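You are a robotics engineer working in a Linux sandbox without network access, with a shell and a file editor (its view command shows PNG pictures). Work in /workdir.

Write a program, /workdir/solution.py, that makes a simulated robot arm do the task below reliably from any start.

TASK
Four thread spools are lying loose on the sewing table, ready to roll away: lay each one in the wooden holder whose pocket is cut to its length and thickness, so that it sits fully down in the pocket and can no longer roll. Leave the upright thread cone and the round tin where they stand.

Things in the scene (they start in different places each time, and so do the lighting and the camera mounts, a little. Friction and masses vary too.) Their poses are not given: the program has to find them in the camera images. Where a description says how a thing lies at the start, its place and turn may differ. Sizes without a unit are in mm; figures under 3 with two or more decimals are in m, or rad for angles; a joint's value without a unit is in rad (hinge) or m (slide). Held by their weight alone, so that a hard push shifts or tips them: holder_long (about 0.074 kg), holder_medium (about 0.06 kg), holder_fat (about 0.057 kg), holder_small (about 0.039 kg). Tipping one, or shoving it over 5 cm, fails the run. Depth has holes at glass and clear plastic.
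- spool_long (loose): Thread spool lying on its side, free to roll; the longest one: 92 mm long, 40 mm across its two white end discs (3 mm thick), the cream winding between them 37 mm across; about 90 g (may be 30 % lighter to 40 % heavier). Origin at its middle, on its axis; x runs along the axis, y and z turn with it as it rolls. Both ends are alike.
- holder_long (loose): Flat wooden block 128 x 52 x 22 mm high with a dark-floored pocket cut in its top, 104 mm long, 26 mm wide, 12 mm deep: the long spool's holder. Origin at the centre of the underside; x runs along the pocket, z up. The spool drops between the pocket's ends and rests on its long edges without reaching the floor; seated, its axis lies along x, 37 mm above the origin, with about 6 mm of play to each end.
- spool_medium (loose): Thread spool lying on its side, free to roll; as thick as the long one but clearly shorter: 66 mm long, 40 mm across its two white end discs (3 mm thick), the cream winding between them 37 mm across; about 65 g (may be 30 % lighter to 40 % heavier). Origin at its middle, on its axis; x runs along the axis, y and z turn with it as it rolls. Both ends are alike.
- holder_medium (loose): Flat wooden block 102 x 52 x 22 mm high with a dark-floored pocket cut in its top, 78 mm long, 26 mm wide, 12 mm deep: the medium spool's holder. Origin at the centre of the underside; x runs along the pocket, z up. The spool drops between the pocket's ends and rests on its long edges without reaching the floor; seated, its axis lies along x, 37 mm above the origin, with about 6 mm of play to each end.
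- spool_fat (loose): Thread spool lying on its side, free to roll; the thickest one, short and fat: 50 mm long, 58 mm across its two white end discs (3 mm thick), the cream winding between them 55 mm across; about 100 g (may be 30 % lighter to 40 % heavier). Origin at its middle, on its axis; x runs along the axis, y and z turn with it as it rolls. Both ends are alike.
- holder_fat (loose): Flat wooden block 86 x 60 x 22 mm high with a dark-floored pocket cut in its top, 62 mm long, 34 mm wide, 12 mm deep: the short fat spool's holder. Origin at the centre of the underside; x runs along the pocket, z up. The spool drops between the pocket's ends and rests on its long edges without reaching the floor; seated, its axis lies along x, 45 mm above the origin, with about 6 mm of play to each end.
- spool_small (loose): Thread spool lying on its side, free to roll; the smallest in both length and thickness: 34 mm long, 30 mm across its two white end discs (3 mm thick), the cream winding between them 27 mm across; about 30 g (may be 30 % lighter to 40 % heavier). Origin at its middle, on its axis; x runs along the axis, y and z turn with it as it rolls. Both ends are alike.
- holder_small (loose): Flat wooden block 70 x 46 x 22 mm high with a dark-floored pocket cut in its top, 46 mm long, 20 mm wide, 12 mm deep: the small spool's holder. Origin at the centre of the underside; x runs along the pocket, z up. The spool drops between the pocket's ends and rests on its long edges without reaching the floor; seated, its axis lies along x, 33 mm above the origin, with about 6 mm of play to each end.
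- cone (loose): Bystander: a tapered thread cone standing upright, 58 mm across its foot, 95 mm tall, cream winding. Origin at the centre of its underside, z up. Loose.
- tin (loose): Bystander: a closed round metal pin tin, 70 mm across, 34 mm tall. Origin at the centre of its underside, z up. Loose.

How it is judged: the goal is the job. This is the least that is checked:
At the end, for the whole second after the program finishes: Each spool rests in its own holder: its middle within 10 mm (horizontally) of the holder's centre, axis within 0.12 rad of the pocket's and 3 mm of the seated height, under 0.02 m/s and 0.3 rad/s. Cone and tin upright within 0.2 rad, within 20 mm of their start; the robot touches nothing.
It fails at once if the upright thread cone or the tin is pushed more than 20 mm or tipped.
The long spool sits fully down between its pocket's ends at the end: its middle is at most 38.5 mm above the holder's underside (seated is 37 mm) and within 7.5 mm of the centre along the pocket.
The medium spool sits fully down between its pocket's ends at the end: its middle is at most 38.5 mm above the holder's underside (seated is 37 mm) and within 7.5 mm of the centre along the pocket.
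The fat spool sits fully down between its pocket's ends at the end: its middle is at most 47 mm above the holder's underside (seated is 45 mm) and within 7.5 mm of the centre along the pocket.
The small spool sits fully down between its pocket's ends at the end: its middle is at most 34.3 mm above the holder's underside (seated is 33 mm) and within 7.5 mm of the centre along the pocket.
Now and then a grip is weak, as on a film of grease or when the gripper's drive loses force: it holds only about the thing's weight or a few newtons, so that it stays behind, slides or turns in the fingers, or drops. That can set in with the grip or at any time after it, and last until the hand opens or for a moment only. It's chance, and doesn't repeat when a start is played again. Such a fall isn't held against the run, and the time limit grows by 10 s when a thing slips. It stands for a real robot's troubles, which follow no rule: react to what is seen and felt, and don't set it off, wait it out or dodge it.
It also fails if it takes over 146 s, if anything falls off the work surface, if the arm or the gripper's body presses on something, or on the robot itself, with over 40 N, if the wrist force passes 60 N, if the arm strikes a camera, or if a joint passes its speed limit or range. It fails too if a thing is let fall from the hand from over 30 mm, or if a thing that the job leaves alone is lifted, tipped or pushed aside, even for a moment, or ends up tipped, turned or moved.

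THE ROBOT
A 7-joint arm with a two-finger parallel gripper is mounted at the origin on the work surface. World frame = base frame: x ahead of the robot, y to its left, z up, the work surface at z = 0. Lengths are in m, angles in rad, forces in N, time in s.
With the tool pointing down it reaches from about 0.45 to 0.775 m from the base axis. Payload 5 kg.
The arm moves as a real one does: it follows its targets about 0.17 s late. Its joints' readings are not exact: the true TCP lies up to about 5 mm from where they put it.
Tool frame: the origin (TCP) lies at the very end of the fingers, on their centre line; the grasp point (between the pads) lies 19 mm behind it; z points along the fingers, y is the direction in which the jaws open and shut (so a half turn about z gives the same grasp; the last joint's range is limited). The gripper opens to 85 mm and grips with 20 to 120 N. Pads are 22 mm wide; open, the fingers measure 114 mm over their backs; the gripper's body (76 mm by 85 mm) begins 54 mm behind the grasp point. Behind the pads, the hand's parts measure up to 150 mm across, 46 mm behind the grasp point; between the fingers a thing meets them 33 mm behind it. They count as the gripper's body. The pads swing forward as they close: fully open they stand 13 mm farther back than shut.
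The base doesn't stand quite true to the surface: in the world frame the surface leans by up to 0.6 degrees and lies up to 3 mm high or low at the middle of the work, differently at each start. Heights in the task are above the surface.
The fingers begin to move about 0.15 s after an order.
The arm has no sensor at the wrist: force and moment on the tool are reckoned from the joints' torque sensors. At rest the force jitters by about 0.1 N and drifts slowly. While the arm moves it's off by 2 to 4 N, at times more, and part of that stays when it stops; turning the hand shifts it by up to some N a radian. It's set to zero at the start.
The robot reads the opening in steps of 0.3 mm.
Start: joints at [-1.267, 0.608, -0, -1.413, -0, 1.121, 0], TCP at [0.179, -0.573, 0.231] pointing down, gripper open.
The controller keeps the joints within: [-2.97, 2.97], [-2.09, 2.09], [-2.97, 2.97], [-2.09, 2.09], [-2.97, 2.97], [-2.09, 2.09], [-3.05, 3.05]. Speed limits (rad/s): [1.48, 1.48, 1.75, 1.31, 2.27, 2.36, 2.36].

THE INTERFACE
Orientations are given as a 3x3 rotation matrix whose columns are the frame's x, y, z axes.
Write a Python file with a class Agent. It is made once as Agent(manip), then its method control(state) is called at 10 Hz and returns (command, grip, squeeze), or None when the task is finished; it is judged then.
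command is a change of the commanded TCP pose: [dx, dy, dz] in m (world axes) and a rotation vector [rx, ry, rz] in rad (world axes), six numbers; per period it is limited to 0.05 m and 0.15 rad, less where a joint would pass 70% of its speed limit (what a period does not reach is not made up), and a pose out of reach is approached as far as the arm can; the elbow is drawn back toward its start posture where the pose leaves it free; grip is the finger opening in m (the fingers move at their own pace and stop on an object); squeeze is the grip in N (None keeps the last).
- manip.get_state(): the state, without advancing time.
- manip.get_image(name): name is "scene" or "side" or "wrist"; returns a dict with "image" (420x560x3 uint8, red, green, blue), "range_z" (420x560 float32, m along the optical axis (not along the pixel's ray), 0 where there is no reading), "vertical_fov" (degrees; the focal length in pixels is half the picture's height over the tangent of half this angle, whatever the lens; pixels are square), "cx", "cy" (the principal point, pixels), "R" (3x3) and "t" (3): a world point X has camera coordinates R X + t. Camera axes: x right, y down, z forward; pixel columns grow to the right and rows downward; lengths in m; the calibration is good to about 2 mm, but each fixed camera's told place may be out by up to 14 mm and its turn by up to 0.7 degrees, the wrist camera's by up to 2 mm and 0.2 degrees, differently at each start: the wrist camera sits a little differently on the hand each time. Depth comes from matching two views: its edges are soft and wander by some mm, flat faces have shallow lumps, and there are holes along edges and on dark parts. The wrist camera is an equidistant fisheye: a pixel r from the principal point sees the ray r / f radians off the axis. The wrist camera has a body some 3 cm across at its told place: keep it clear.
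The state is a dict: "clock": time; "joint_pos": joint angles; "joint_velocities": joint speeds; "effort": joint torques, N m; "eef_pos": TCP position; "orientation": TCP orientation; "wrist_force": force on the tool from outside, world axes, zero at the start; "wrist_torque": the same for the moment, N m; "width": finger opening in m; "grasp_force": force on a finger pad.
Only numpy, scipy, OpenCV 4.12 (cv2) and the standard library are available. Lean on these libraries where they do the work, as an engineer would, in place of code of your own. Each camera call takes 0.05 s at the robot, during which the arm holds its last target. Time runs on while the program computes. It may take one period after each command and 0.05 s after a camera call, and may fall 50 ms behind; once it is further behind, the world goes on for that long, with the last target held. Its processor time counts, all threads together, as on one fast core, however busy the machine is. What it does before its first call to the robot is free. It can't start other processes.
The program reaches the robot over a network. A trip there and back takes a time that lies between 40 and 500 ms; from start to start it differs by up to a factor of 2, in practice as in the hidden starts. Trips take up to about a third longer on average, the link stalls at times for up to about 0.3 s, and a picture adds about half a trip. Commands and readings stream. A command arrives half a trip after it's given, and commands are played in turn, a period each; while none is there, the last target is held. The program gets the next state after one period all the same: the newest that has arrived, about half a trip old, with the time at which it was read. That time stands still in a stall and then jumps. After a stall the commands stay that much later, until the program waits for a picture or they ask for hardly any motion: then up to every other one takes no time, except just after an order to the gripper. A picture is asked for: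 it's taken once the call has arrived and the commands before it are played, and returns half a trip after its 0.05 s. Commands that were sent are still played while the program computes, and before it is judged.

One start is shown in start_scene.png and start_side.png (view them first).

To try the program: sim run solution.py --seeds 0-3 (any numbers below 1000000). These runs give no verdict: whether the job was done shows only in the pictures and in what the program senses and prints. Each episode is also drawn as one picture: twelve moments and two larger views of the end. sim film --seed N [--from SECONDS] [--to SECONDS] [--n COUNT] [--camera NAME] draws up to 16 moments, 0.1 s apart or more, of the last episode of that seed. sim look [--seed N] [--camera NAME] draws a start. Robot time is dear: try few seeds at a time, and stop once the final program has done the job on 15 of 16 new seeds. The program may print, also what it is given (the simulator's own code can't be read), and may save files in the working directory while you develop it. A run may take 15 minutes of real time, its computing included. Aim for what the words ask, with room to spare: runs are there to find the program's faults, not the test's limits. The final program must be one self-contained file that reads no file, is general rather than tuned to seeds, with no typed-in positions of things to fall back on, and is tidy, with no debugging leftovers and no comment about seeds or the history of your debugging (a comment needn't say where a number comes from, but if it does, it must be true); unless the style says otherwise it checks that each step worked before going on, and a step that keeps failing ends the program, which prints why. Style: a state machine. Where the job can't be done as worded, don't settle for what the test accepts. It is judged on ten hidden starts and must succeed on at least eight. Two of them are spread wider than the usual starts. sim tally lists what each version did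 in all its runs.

View /workdir/start_scene.png

View /workdir/start_side.png

```bash
cd /workdir; ls -la; sim --help; sim run --help; sim look --help; sim film --help; nproc; python3 -c "import matplotlib; print(matplotlib.__version__)"; python3 --version
```

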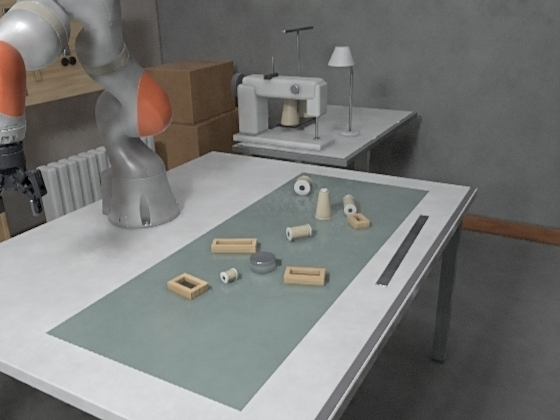

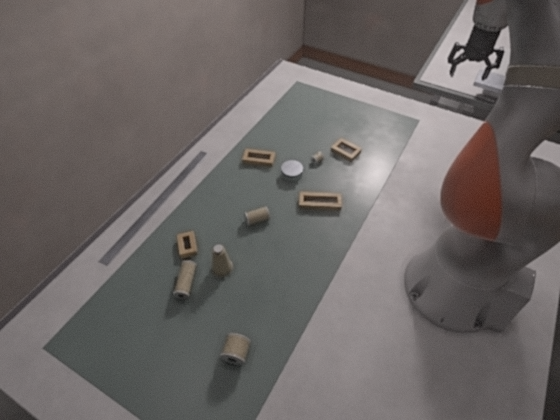

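```text
total 588
drwxr-xr-x  3 agent agent   4096 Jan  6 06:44 .
drwxr-xr-x 23 root  root    4096 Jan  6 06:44 ..
drwxr-xr-x  2 agent agent   4096 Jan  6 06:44 pics
-rw-r--r--  1 agent agent 288589 Jan  1  1970 start_scene.png
-rw-r--r--  1 agent agent 297218 Jan  1  1970 start_side.png
usage: sim [-h] {run,look,film,tally} ...

positional arguments:
  {run,look,film,tally}

options:
  -h, --help            show this help message and exit
usage: sim run [-h] [--seeds SEEDS] [--film] program

positional arguments:
  program

options:
  -h, --help     show this help message and exit
  --seeds SEEDS
  --film
usage: sim look [-h] [--seed SEED] [--camera CAMERA]

options:
  -h, --help       show this help message and exit
  --seed SEED
  --camera CAMERA
usage: sim film [-h] [--seed SEED] [--from START] [--to STOP] [--n N]
                [--camera CAMERA]

options:
  -h, --help       show this help message and exit
  --seed SEED
  --from START
  --to STOP
  --n N
  --camera CAMERA
4
Python 3.13.15
Traceback (most recent call last):
  File "<string>", line 1, in <module>
    import matplotlib; print(matplotlib.__version__)
    ^^^^^^^^^^^^^^^^^
ModuleNotFoundError: No module named 'matplotlib'
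```

```bash
cd /workdir; sim look --seed 1 --camera wrist; sim look --seed 1 --camera side; sim look --seed 2 --camera side; sim look --seed 3 --camera side; ls pics; sim tally
```

```text
picture: /workdir/pics/look_1.png
picture: /workdir/pics/look_2.png
picture: /workdir/pics/look_3.png
picture: /workdir/pics/look_4.png
look_1.png
look_2.png
look_3.png
look_4.png
no runs yet
```

View /workdir/pics/look_1.png

View /workdir/pics/look_2.png

View /workdir/pics/look_3.png

View /workdir/pics/look_4.png

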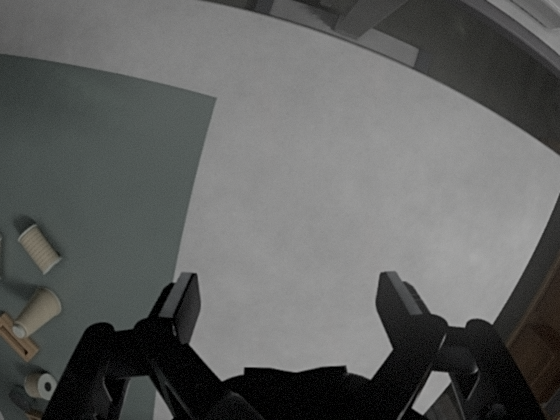

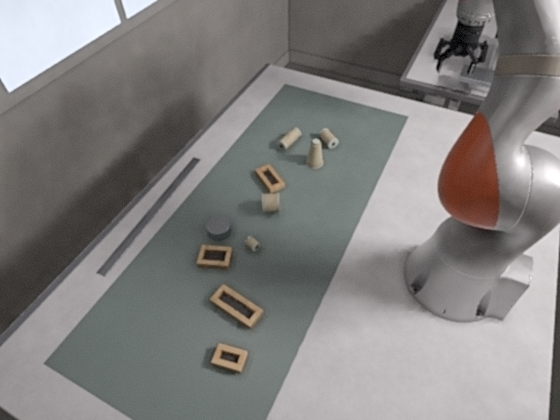

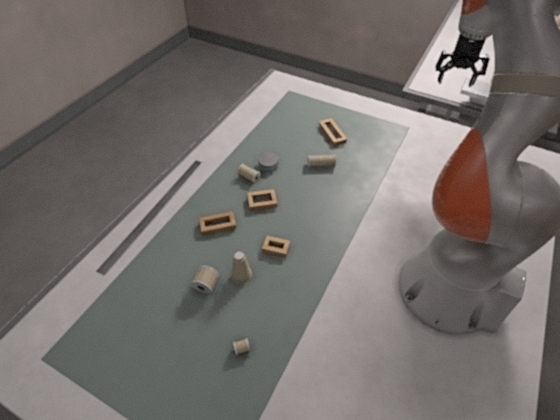

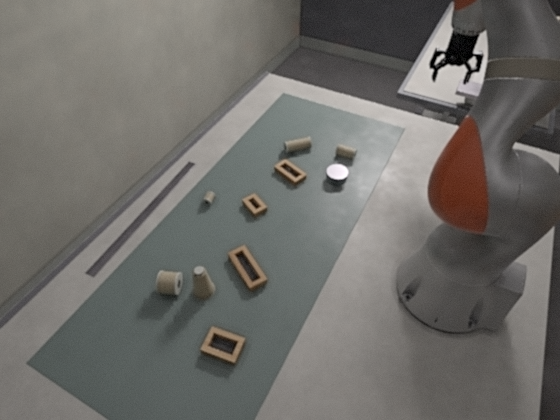

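```bash
mkdir -p /workdir/dev/data; cd /workdir; cat > dev/probe.py <<'E'
import numpy as np, pickle, time, os
from scipy.spatial.transform import Rotation as Rot
class Agent:
    def __init__(s, manip):
        s.m=manip; s.g=s.run(); s.rec=[]; s.log=[]; s.grip=0.085
    def control(s, st):
        s.st=st
        c=next(s.g,None)
        if c is None:
            pickle.dump((s.rec,s.log),open('/workdir/dev/data/probe_%d.pkl'%(time.time()*10%1e6),'wb')); return None
        s.log.append((st,c))
        return c,s.grip,40
    def snap(s,n):
        im=s.m.get_image(n); s.rec.append((n,im,s.m.get_state()))
    def move(s,r,a,z,yaw,T):
        c0=s.c.copy(); c1=np.array([r,a,z,yaw]); n=int(T*10)
        def pose(c):
            return np.array([c[0]*np.cos(c[1]),c[0]*np.sin(c[1]),c[2]]),c[3]+c[1]
        for i in range(1,n+1):
            u=i/n; u=u*u*(3-2*u); c=c0+(c1-c0)*u
            p0,y0=pose(s.c); p1,y1=pose(c); s.c=c
            yield np.r_[p1-p0,0,0,y1-y0]
        for i in range(10): yield np.zeros(6)
        print(round(s.st['clock'],2),pose(c)[0].round(4),np.round(s.st['eef_pos'],4),np.round(s.st['joint_pos'],2),np.round(s.st['wrist_force'],1))
    def run(s):
        print(s.st); p=s.st['eef_pos']
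        s.c=np.array([np.hypot(p[0],p[1]),np.arctan2(p[1],p[0]),p[2],0])
        for n in ('scene','side','wrist'): s.snap(n)
        for a in (-.5,0,.5):
            yield from s.move(.6,a,.23,0,2); s.snap('wrist')
        for a in (.5,.2,-.1,-.4):
            yield from s.move(.6,a,.13,0,1.5); s.snap('wrist')
        s.grip=0.037
        yield from s.move(.6,-.4,.13,1.5,2); s.snap('wrist')
        s.grip=0.0
        yield from s.move(.6,-.4,.13,3.0,2); s.snap('wrist')
E
sim run dev/probe.py --seeds 0-2; ls dev/data
```

```text
seed 0: ran (28.17 s, 0.07 s of it while the program computed)
  peaks (forces smoothed over 0.04 s; joint_speed as a share of its limit): {'wrist_N': 1.21, 'joint_speed': 0.43}
  printed:
    {'clock': 0.0, 'joint_pos': array([-1.26700262e+00,  6.07798677e-01,  5.14482429e-06, -1.41319867e+00,
            2.67166384e-08,  1.12059087e+00,  5.12067274e-06]), 'joint_velocities': array([-0.001316  , -0.00041046, -0.00111302,  0.00028963,  0.00051844,
            0.00191781,  0.00018477]), 'effort': array([-1.14294276e-01, -5.79289625e+01, -4.84946473e-01,  2.40761258e+01,
           -6.57005057e-01, -3.29550191e-02,  3.65404632e-02]), 'eef_pos': array([ 0.17948553, -0.57251576,  0.23132237]), 'orientation': array([[ 2.99141472e-01, -9.54208771e-01,  4.15160840e-06],
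           [-9.54208771e-01, -2.99141472e-01, -3.34093243e-06],
           [ 4.42986528e-06, -2.96208970e-06, -1.00000000e+00]]), 'wrist_force': array([0., 0., 0.]), 'wrist_torque': array([-0.00345112, -0.00223231, -0.00519104]), 'grasp_force': 0.0, 'width': 0.08533}
    3.42 [ 0.5265 -0.2877  0.23  ] [ 0.5265 -0.2876  0.23  ] [-0.59  0.61  0.13 -1.41 -0.08  1.12  0.06] [-6.9 -2.7 -0.9]
    6.57 [0.6  0.   0.23] [0.6  0.   0.23] [-0.08  0.61  0.13 -1.41 -0.08  1.12  0.06] [-9.4 -5.8 -1.1]
    9.72 [0.5265 0.2877 0.23  ] [0.5265 0.2877 0.23  ] [ 0.42  0.61  0.13 -1.41 -0.08  1.12  0.06] [-10.7 -10.4  -0.3]
    12.38 [0.5265 0.2877 0.13  ] [0.5265 0.2877 0.13  ] [ 0.47  0.74  0.04 -1.49 -0.04  0.92  0.03] [-10.8  -8.    0.6]
    15.03 [0.588  0.1192 0.13  ] [0.588  0.1192 0.13  ] [ 0.22  0.74 -0.03 -1.49  0.02  0.92 -0.02] [-11.3  -4.4  -0.3]
    17.68 [ 0.597  -0.0599  0.13  ] [ 0.597  -0.0599  0.13  ] [-0.06  0.74 -0.06 -1.49  0.05  0.92 -0.03] [-8.9 -2.6 -0.7]
    20.32 [ 0.5526 -0.2337  0.13  ] [ 0.5526 -0.2336  0.13  ] [-0.35  0.74 -0.07 -1.49  0.06  0.92 -0.04] [-6.2  1.   0.2]
    23.48 [ 0.5526 -0.2337  0.13  ] [ 0.5526 -0.2336  0.13  ] [-0.51  0.74  0.17 -1.49 -0.14  0.93 -1.4 ] [ -8.3 -12.   -0.9]
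    26.62 [ 0.5526 -0.2337  0.13  ] [ 0.5526 -0.2336  0.13  ] [-0.58  0.75  0.28 -1.49 -0.24  0.94 -2.84] [  2.8 -15.    1.1]
seed 1: ran (28.27 s)
  peaks (forces smoothed over 0.04 s; joint_speed as a share of its limit): {'wrist_N': 1.2, 'joint_speed': 0.43}
  printed:
    {'clock': 0.0, 'joint_pos': array([-1.26699939e+00,  6.07801627e-01,  6.76652060e-07, -1.41320184e+00,
            8.75274934e-07,  1.12059950e+00, -1.37558763e-06]), 'joint_velocities': array([-1.11673814e-03, -9.22430594e-05,  1.28376651e-03,  8.71604823e-04,
            7.53402348e-04,  1.10700889e-03,  5.23930827e-04]), 'effort': array([ 4.48518861e-01, -5.80075730e+01, -2.01885372e-01,  2.40750638e+01,
           -5.96891216e-01, -8.42486641e-03,  3.58590543e-02]), 'eef_pos': array([ 0.17948385, -0.57251161,  0.23131946]), 'orientation': array([[ 2.99146895e-01, -9.54207071e-01, -1.96452706e-06],
           [-9.54207071e-01, -2.99146895e-01,  1.01924891e-05],
           [-1.03134273e-05, -1.17448585e-06, -1.00000000e+00]]), 'wrist_force': array([0., 0., 0.]), 'wrist_torque': array([ 0.00512257, -0.0117202 ,  0.00346754]), 'grasp_force': 0.0, 'width': 0.08533}
    3.44 [ 0.5265 -0.2877  0.23  ] [ 0.5265 -0.2877  0.23  ] [-0.59  0.61  0.13 -1.41 -0.08  1.12  0.06] [ 1.   3.7 -0.7]
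    6.61 [0.6  0.   0.23] [0.6  0.   0.23] [-0.08  0.61  0.13 -1.41 -0.08  1.12  0.06] [1.3 5.5 0.3]
    9.77 [0.5265 0.2877 0.23  ] [0.5265 0.2877 0.23  ] [ 0.42  0.61  0.13 -1.41 -0.08  1.12  0.06] [1.4 8.  0.2]
    12.43 [0.5265 0.2877 0.13  ] [0.5265 0.2877 0.13  ] [ 0.47  0.74  0.04 -1.49 -0.04  0.92  0.03] [1.1 8.7 1.2]
    15.1 [0.588  0.1192 0.13  ] [0.588  0.1192 0.13  ] [ 0.22  0.74 -0.03 -1.49  0.02  0.92 -0.02] [ 1.  10.2 -0.3]
    17.77 [ 0.597  -0.0599  0.13  ] [ 0.597  -0.0599  0.13  ] [-0.06  0.74 -0.06 -1.49  0.05  0.92 -0.03] [2.1 8.6 0.2]
    20.43 [ 0.5526 -0.2337  0.13  ] [ 0.5526 -0.2336  0.13  ] [-0.35  0.74 -0.07 -1.49  0.06  0.92 -0.04] [ 2.5  5.7 -0.5]
    23.6 [ 0.5526 -0.2337  0.13  ] [ 0.5526 -0.2336  0.13  ] [-0.51  0.74  0.17 -1.49 -0.14  0.93 -1.4 ] [-1.5 13.5  0.7]
    26.77 [ 0.5526 -0.2337  0.13  ] [ 0.5526 -0.2337  0.13  ] [-0.58  0.75  0.28 -1.49 -0.24  0.94 -2.84] [-8.   7.7 -0.5]
seed 2: ran (28.06 s)
  peaks (forces smoothed over 0.04 s; joint_speed as a share of its limit): {'wrist_N': 1.21, 'joint_speed': 0.43}
  printed:
    {'clock': 0.0, 'joint_pos': array([-1.26699509e+00,  6.07801670e-01,  2.65370067e-06, -1.41319901e+00,
           -2.56823005e-06,  1.12060201e+00,  8.63100028e-07]), 'joint_velocities': array([ 8.44187671e-04,  9.44785376e-04,  6.19553995e-04, -2.82358267e-04,
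            5.37980282e-04,  9.32039110e-05,  1.85479910e-04]), 'effort': array([-2.45717915e-01, -5.79010618e+01, -5.86628361e-01,  2.40843935e+01,
           -6.51866252e-01, -3.18069845e-02, -6.35272287e-03]), 'eef_pos': array([ 0.17948667, -0.57251134,  0.23132045]), 'orientation': array([[ 2.99151845e-01, -9.54205520e-01, -3.76310492e-06],
           [-9.54205520e-01, -2.99151845e-01,  9.33931514e-06],
           [-1.00373658e-05,  7.96902134e-07, -1.00000000e+00]]), 'wrist_force': array([0., 0., 0.]), 'wrist_torque': array([ 0.0012901 ,  0.00673054, -0.0036657 ]), 'grasp_force': 0.0, 'width': 0.08533}
    3.39 [ 0.5265 -0.2877  0.23  ] [ 0.5265 -0.2877  0.23  ] [-0.59  0.61  0.13 -1.41 -0.08  1.12  0.06] [ 0.1 -0.7 -0.2]
    6.54 [0.6  0.   0.23] [ 0.6  -0.    0.23] [-0.08  0.61  0.13 -1.41 -0.08  1.12  0.06] [-0.4  0.1  1. ]
    9.68 [0.5265 0.2877 0.23  ] [0.5265 0.2877 0.23  ] [ 0.42  0.61  0.12 -1.41 -0.08  1.12  0.06] [ 0.4  0.6 -0.3]
    12.33 [0.5265 0.2877 0.13  ] [0.5265 0.2876 0.13  ] [ 0.47  0.74  0.04 -1.49 -0.04  0.92  0.03] [-1.3  1.8  1.7]
    14.98 [0.588  0.1192 0.13  ] [0.588  0.1192 0.13  ] [ 0.22  0.74 -0.03 -1.49  0.02  0.92 -0.02] [-0.3  4.4 -0.3]
    17.63 [ 0.597  -0.0599  0.13  ] [ 0.597  -0.0599  0.13  ] [-0.06  0.74 -0.06 -1.49  0.05  0.92 -0.03] [-0.5  2.5 -0.8]
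    20.28 [ 0.5526 -0.2337  0.13  ] [ 0.5526 -0.2337  0.13  ] [-0.35  0.74 -0.07 -1.49  0.06  0.92 -0.04] [ 0.6  3.  -0.8]
    23.43 [ 0.5526 -0.2337  0.13  ] [ 0.5526 -0.2336  0.13  ] [-0.51  0.74  0.17 -1.49 -0.14  0.93 -1.4 ] [-2.5  2.6 -0.3]
    26.58 [ 0.5526 -0.2337  0.13  ] [ 0.5526 -0.2337  0.13  ] [-0.58  0.75  0.28 -1.49 -0.24  0.94 -2.84] [-3.1  0.4  0.1]
seed 0 drawn, picture: /workdir/pics/film_3_0.png
seed 1 drawn, picture: /workdir/pics/film_3_1.png
seed 2 drawn, picture: /workdir/pics/film_3_2.png
3 run
probe_179837.pkl
probe_179850.pkl
```

```bash
cd /workdir; cat > dev/v1.py <<'E'
import pickle,glob,numpy as np,cv2
np.set_printoptions(precision=4,suppress=True)
def cloud(im,fish):
    h,w=im['range_z'].shape; f=h/2/np.tan(np.radians(im['vertical_fov'])/2)
    u,v=np.meshgrid(np.arange(w)-im['cx'],np.arange(h)-im['cy'])
    x,y=u/f,v/f
    if fish:
        r=np.hypot(x,y)+1e-9; k=np.tan(r)/r; x=x*k;y=y*k
    z=im['range_z']; P=np.dstack([x*z,y*z,z])
    return (P-im['t'])@im['R']
for k,fn in enumerate(sorted(glob.glob('dev/data/probe*'))):
    rec,log=pickle.load(open(fn,'rb'))
    T=[]
    for n,im,st in rec:
        C=-im['R'].T@im['t']; Ro=st['orientation']
        print(n,im['vertical_fov'],im['cx'],im['cy'],C,st['clock'],st['width'])
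        if n=='wrist': print('   cam in tool',Ro.T@(C-st['eef_pos']),(Ro.T@im['R'].T).ravel())
        W=cloud(im,n=='wrist')
        d=cv2.applyColorMap(np.clip((W[...,2]+.01)/.07*255,0,255).astype('u1'),cv2.COLORMAP_TURBO); d[im['range_z']==0]=0
        T.append(np.hstack([im['image'][...,::-1],d]))
    cv2.imwrite(f'dev/a{k}.png',np.vstack([np.hstack(T[i:i+2]) for i in (0,2,4)]))
    cv2.imwrite(f'dev/b{k}.png',np.vstack([np.hstack(T[i:i+2]) for i in (6,8,10)]))
    p=log[0][0]['eef_pos'].copy()
    for st,c in log[:34]:
        print(round(st['clock'],3),p,st['eef_pos'],st['wrist_force']); p=p+c[:3]
E
python3 dev/v1.py
```

View /workdir/dev/a0.png

View /workdir/dev/b0.png

```text
scene 42.26490208329765 270.7378480171899 217.9859226409963 [ 1.2439 -1.2887  0.7075] 0.1167 0.08533
side 55.381214666772934 278.8115229204771 205.15008311914056 [0.1546 0.6569 0.9216] 0.2667 0.08533
wrist 65.70646984690485 277.6107330852173 208.72450427889 [ 0.212  -0.6491  0.3741] 0.4417 0.08533
   cam in tool [ 0.0828 -0.0081 -0.1428] [-0.0005 -0.9461 -0.3238  1.     -0.0004 -0.0003  0.0002 -0.3238  0.9461]
wrist 65.70646984690485 277.6107330852173 208.72450427889 [ 0.6031 -0.3202  0.3728] 3.6083 0.085008
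   cam in tool [ 0.0828 -0.0081 -0.1428] [-0.0005 -0.9461 -0.3238  1.     -0.0004 -0.0003  0.0002 -0.3238  0.9461]
wrist 65.70646984690485 277.6107330852173 208.72450427889 [0.6828 0.0081 0.3728] 6.7167 0.085008
   cam in tool [ 0.0828 -0.0081 -0.1428] [-0.0005 -0.9461 -0.3238  1.     -0.0004 -0.0003  0.0002 -0.3238  0.9461]
wrist 65.70646984690485 277.6107330852173 208.72450427889 [0.5953 0.3345 0.3728] 9.875 0.085008
   cam in tool [ 0.0828 -0.0081 -0.1428] [-0.0005 -0.9461 -0.3238  1.     -0.0004 -0.0003  0.0002 -0.3238  0.9461]
wrist 65.70646984690485 277.6107330852173 208.72450427889 [0.5953 0.3345 0.2728] 12.525 0.085008
   cam in tool [ 0.0828 -0.0081 -0.1428] [-0.0005 -0.9461 -0.3238  1.     -0.0004 -0.0003  0.0002 -0.3238  0.9461]
wrist 65.70646984690485 277.6107330852173 208.72450427889 [0.6676 0.1436 0.2728] 15.175 0.085008
   cam in tool [ 0.0828 -0.0081 -0.1428] [-0.0005 -0.9461 -0.3238  1.     -0.0004 -0.0003  0.0002 -0.3238  0.9461]
wrist 65.70646984690485 277.6107330852173 208.72450427889 [ 0.6802 -0.0601  0.2728] 17.825 0.085008
   cam in tool [ 0.0828 -0.0081 -0.1428] [-0.0005 -0.9461 -0.3238  1.     -0.0004 -0.0003  0.0002 -0.3238  0.9461]
wrist 65.70646984690485 277.6107330852173 208.72450427889 [ 0.6321 -0.2584  0.2728] 20.475 0.085008
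   cam in tool [ 0.0828 -0.0081 -0.1428] [-0.0005 -0.9461 -0.3238  1.     -0.0004 -0.0003  0.0002 -0.3238  0.9461]
wrist 65.70646984690485 277.6107330852173 208.72450427889 [ 0.583  -0.1562  0.2728] 23.625 0.03703
   cam in tool [ 0.0828 -0.0081 -0.1428] [-0.0005 -0.9461 -0.3238  1.     -0.0004 -0.0003  0.0002 -0.3238  0.9461]
wrist 65.70646984690485 277.6107330852173 208.72450427889 [ 0.4775 -0.1979  0.2728] 26.775 0.0
   cam in tool [ 0.0828 -0.0081 -0.1428] [-0.0005 -0.9461 -0.3238  1.     -0.0004 -0.0003  0.0002 -0.3238  0.9461]
0.0 [ 0.1795 -0.5725  0.2313] [ 0.1795 -0.5725  0.2313] [0. 0. 0.]
0.517 [ 0.1827 -0.5715  0.2313] [ 0.1795 -0.5725  0.2313] [ 0.0356 -0.1193 -0.0189]
0.617 [ 0.1917 -0.5685  0.2313] [ 0.1803 -0.5723  0.2313] [-0.6224 -0.4327 -0.1627]
0.717 [ 0.206  -0.5635  0.2312] [ 0.1838 -0.5712  0.2313] [-2.2124 -0.1649 -0.83  ]
0.817 [ 0.2245 -0.5564  0.2312] [ 0.1919 -0.5685  0.2313] [-2.903   0.0422  0.1019]
0.917 [ 0.2466 -0.547   0.2311] [ 0.2048 -0.564   0.2312] [-2.8156 -0.9351 -0.6426]
1.017 [ 0.2714 -0.5351  0.231 ] [ 0.2221 -0.5574  0.2312] [-2.92   -0.6591 -0.5476]
1.117 [ 0.2981 -0.5207  0.2309] [ 0.2431 -0.5486  0.2311] [-3.7337 -0.538  -1.2619]
1.217 [ 0.3257 -0.5039  0.2309] [ 0.2669 -0.5374  0.231 ] [-2.4024 -0.7952 -0.7964]
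1.317 [ 0.3535 -0.4848  0.2308] [ 0.2928 -0.5237  0.2309] [-4.5354 -0.1562 -0.8622]
1.417 [ 0.3807 -0.4638  0.2307] [ 0.3199 -0.5076  0.2308] [-4.4186 -0.0572 -0.9974]
1.517 [ 0.4066 -0.4412  0.2306] [ 0.3474 -0.4892  0.2307] [-4.5056 -0.7862  0.1095]
1.617 [ 0.4308 -0.4177  0.2305] [ 0.3745 -0.4688  0.2307] [-3.9684 -1.4286 -0.3859]
1.717 [ 0.4526 -0.3939  0.2304] [ 0.4005 -0.4468  0.2306] [-4.7657 -0.8875 -1.079 ]
1.817 [ 0.4719 -0.3706  0.2303] [ 0.4248 -0.4237  0.2305] [-4.6458 -1.5481 -0.7357]
1.917 [ 0.4884 -0.3485  0.2302] [ 0.447  -0.4002  0.2304] [-4.9382 -1.1332 -0.8685]
2.017 [ 0.502  -0.3287  0.2301] [ 0.4667 -0.377   0.2303] [-6.8385 -0.7864 -0.799 ]
2.117 [ 0.5126 -0.3119  0.2301] [ 0.4837 -0.355   0.2302] [-7.0149 -1.3933 -1.1492]
2.217 [ 0.5203 -0.2989  0.23  ] [ 0.4978 -0.3349  0.2302] [-8.0236 -1.3669 -1.0947]
2.317 [ 0.5249 -0.2906  0.23  ] [ 0.509  -0.3176  0.2301] [-6.7482 -1.3351 -0.2982]
2.417 [ 0.5265 -0.2877  0.23  ] [ 0.5173 -0.304   0.2301] [-7.272  -1.4846 -1.0187]
2.517 [ 0.5265 -0.2877  0.23  ] [ 0.5225 -0.2949  0.23  ] [-6.6801 -1.9818 -1.0188]
2.617 [ 0.5265 -0.2877  0.23  ] [ 0.5251 -0.2902  0.23  ] [-6.4969 -1.79   -0.541 ]
2.717 [ 0.5265 -0.2877  0.23  ] [ 0.5261 -0.2885  0.23  ] [-7.0558 -2.1905 -0.9845]
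2.817 [ 0.5265 -0.2877  0.23  ] [ 0.5264 -0.2879  0.23  ] [-7.1155 -2.7015 -0.8566]
2.917 [ 0.5265 -0.2877  0.23  ] [ 0.5265 -0.2877  0.23  ] [-7.1394 -2.6591 -0.8661]
3.017 [ 0.5265 -0.2877  0.23  ] [ 0.5265 -0.2877  0.23  ] [-7.149  -2.792  -0.7637]
3.117 [ 0.5265 -0.2877  0.23  ] [ 0.5265 -0.2877  0.23  ] [-6.8953 -2.7826 -0.9125]
3.217 [ 0.5265 -0.2877  0.23  ] [ 0.5265 -0.2877  0.23  ] [-6.8911 -2.7036 -0.7929]
3.317 [ 0.5265 -0.2877  0.23  ] [ 0.5265 -0.2877  0.23  ] [-6.9726 -2.7569 -0.8877]
3.417 [ 0.5265 -0.2877  0.23  ] [ 0.5265 -0.2876  0.23  ] [-6.8897 -2.7146 -0.8645]
3.667 [ 0.5276 -0.2857  0.23  ] [ 0.5265 -0.2876  0.23  ] [-6.9872 -2.7346 -0.9205]
3.767 [ 0.5305 -0.2803  0.23  ] [ 0.5268 -0.2872  0.23  ] [-7.232  -3.0446 -0.9684]
3.867 [ 0.535  -0.2715  0.23  ] [ 0.5279 -0.2851  0.23  ] [-7.9225 -3.5786 -0.7735]
scene 42.26490208329765 270.7378480171899 217.9859226409963 [ 1.2594 -1.2769  0.6818] 0.1167 0.08533
side 55.381214666772934 278.8115229204771 205.15008311914056 [0.151  0.6778 0.9573] 0.2583 0.08533
wrist 65.70646984690485 277.6107330852173 208.72450427889 [ 0.212  -0.6491  0.3741] 0.4 0.08533
   cam in tool [ 0.0828 -0.0081 -0.1428] [-0.0005 -0.9461 -0.3238  1.     -0.0004 -0.0003  0.0002 -0.3238  0.9461]
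wrist 65.70646984690485 277.6107330852173 208.72450427889 [ 0.6031 -0.3202  0.3728] 3.5417 0.085008
   cam in tool [ 0.0828 -0.0081 -0.1428] [-0.0005 -0.9461 -0.3238  1.     -0.0004 -0.0003  0.0002 -0.3238  0.9461]
wrist 65.70646984690485 277.6107330852173 208.72450427889 [0.6828 0.0081 0.3728] 6.675 0.085008
   cam in tool [ 0.0828 -0.0081 -0.1428] [-0.0005 -0.9461 -0.3238  1.     -0.0004 -0.0003  0.0002 -0.3238  0.9461]
wrist 65.70646984690485 277.6107330852173 208.72450427889 [0.5953 0.3345 0.3728] 9.8333 0.085008
   cam in tool [ 0.0828 -0.0081 -0.1428] [-0.0005 -0.9461 -0.3238  1.     -0.0004 -0.0003  0.0002 -0.3238  0.9461]
wrist 65.70646984690485 277.6107330852173 208.72450427889 [0.5953 0.3345 0.2728] 12.4833 0.085008
   cam in tool [ 0.0828 -0.0081 -0.1428] [-0.0005 -0.9461 -0.3238  1.     -0.0004 -0.0003  0.0002 -0.3238  0.9461]
wrist 65.70646984690485 277.6107330852173 208.72450427889 [0.6676 0.1436 0.2728] 15.1333 0.085008
   cam in tool [ 0.0828 -0.0081 -0.1428] [-0.0005 -0.9461 -0.3238  1.     -0.0004 -0.0003  0.0002 -0.3238  0.9461]
wrist 65.70646984690485 277.6107330852173 208.72450427889 [ 0.6802 -0.0601  0.2728] 17.7833 0.085008
   cam in tool [ 0.0828 -0.0081 -0.1428] [-0.0005 -0.9461 -0.3238  1.     -0.0004 -0.0003  0.0002 -0.3238  0.9461]
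wrist 65.70646984690485 277.6107330852173 208.72450427889 [ 0.6321 -0.2584  0.2728] 20.4333 0.085008
   cam in tool [ 0.0828 -0.0081 -0.1428] [-0.0005 -0.9461 -0.3238  1.     -0.0004 -0.0003  0.0002 -0.3238  0.9461]
wrist 65.70646984690485 277.6107330852173 208.72450427889 [ 0.583  -0.1562  0.2728] 23.5833 0.03703
   cam in tool [ 0.0828 -0.0081 -0.1428] [-0.0005 -0.9461 -0.3238  1.     -0.0004 -0.0003  0.0002 -0.3238  0.9461]
wrist 65.70646984690485 277.6107330852173 208.72450427889 [ 0.4775 -0.1979  0.2728] 26.725 0.0
   cam in tool [ 0.0828 -0.0081 -0.1428] [-0.0005 -0.9461 -0.3238  1.     -0.0004 -0.0003  0.0002 -0.3238  0.9461]
0.0 [ 0.1795 -0.5725  0.2313] [ 0.1795 -0.5725  0.2313] [0. 0. 0.]
0.5 [ 0.1827 -0.5715  0.2313] [ 0.1795 -0.5725  0.2313] [-0.2134 -0.0821 -0.045 ]
0.6 [ 0.1917 -0.5685  0.2313] [ 0.1804 -0.5722  0.2313] [-0.7438 -0.3234 -0.1501]
0.7 [ 0.206  -0.5635  0.2312] [ 0.1842 -0.571   0.2313] [-1.3483  0.1173 -0.437 ]
0.8 [ 0.2245 -0.5564  0.2312] [ 0.1928 -0.5682  0.2313] [-2.3772 -1.293  -0.367 ]
0.9 [ 0.2466 -0.5469  0.2311] [ 0.2061 -0.5635  0.2312] [-3.0491 -1.3554 -0.4208]
1.0 [ 0.2714 -0.5351  0.231 ] [ 0.2237 -0.5567  0.2312] [-2.22   -1.4481  0.2009]
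1.1 [ 0.2981 -0.5207  0.2309] [ 0.2449 -0.5477  0.2311] [-2.6582 -1.9348  0.0242]
1.2 [ 0.3257 -0.5039  0.2309] [ 0.269  -0.5363  0.231 ] [-1.9622 -0.5981  0.3671]
1.3 [ 0.3535 -0.4848  0.2308] [ 0.295  -0.5224  0.2309] [-1.7883 -1.5099  0.0205]
1.4 [ 0.3807 -0.4638  0.2307] [ 0.3222 -0.5061  0.2308] [-0.8621 -0.9773 -0.3333]
1.5 [ 0.4066 -0.4412  0.2306] [ 0.3497 -0.4876  0.2307] [-1.0612 -1.7719 -0.4135]
1.6 [ 0.4308 -0.4177  0.2305] [ 0.3767 -0.467   0.2306] [-0.8432 -0.8192  0.1469]
1.7 [ 0.4526 -0.3939  0.2304] [ 0.4026 -0.4449  0.2306] [-1.7068 -0.9169 -0.3196]
1.8 [ 0.4719 -0.3706  0.2303] [ 0.4268 -0.4218  0.2305] [-0.8316 -1.5622 -0.0621]
1.9 [ 0.4884 -0.3485  0.2302] [ 0.4488 -0.3983  0.2304] [-0.4737  0.0592  0.4317]
2.0 [ 0.502  -0.3287  0.2301] [ 0.4683 -0.3751  0.2303] [-0.1643  0.2949 -0.1021]
2.1 [ 0.5126 -0.3119  0.2301] [ 0.485  -0.3532  0.2302] [-0.7463 -0.3649 -0.5464]
2.2 [ 0.5203 -0.2989  0.23  ] [ 0.4989 -0.3333  0.2301] [-0.9869 -0.265   0.3714]
2.3 [ 0.5249 -0.2906  0.23  ] [ 0.5098 -0.3163  0.2301] [-0.6835  0.4089  0.5334]
2.4 [ 0.5265 -0.2877  0.23  ] [ 0.5178 -0.3031  0.2301] [0.859  0.2336 0.6141]
2.5 [ 0.5265 -0.2877  0.23  ] [ 0.5228 -0.2943  0.23  ] [ 0.0182  0.3525 -1.6229]
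2.6 [ 0.5265 -0.2877  0.23  ] [ 0.5253 -0.29    0.23  ] [-0.307   0.3401 -0.7432]
2.7 [ 0.5265 -0.2877  0.23  ] [ 0.5261 -0.2884  0.23  ] [-0.3196 -0.6052  0.0499]
2.8 [ 0.5265 -0.2877  0.23  ] [ 0.5264 -0.2879  0.23  ] [ 0.0183 -0.394   0.074 ]
2.892 [ 0.5265 -0.2877  0.23  ] [ 0.5265 -0.2877  0.23  ] [-0.2124 -0.4599 -0.2354]
2.992 [ 0.5265 -0.2877  0.23  ] [ 0.5265 -0.2877  0.23  ] [ 0.0462 -0.5737 -0.2636]
3.1 [ 0.5265 -0.2877  0.23  ] [ 0.5265 -0.2877  0.23  ] [-0.1368 -0.5398 -0.3073]
3.2 [ 0.5265 -0.2877  0.23  ] [ 0.5265 -0.2877  0.23  ] [-0.0617 -0.5819 -0.1932]
3.3 [ 0.5265 -0.2877  0.23  ] [ 0.5265 -0.2877  0.23  ] [ 0.0104 -0.5914 -0.229 ]
3.392 [ 0.5265 -0.2877  0.23  ] [ 0.5265 -0.2877  0.23  ] [ 0.0569 -0.6501 -0.199 ]
3.642 [ 0.5276 -0.2857  0.23  ] [ 0.5266 -0.2877  0.23  ] [ 0.0109 -0.667  -0.0475]
3.742 [ 0.5305 -0.2803  0.23  ] [ 0.5268 -0.2871  0.23  ] [-0.3692 -0.9702 -0.0052]
3.842 [ 0.535  -0.2715  0.23  ] [ 0.5281 -0.2848  0.23  ] [-0.9852 -0.5034  0.7265]
```

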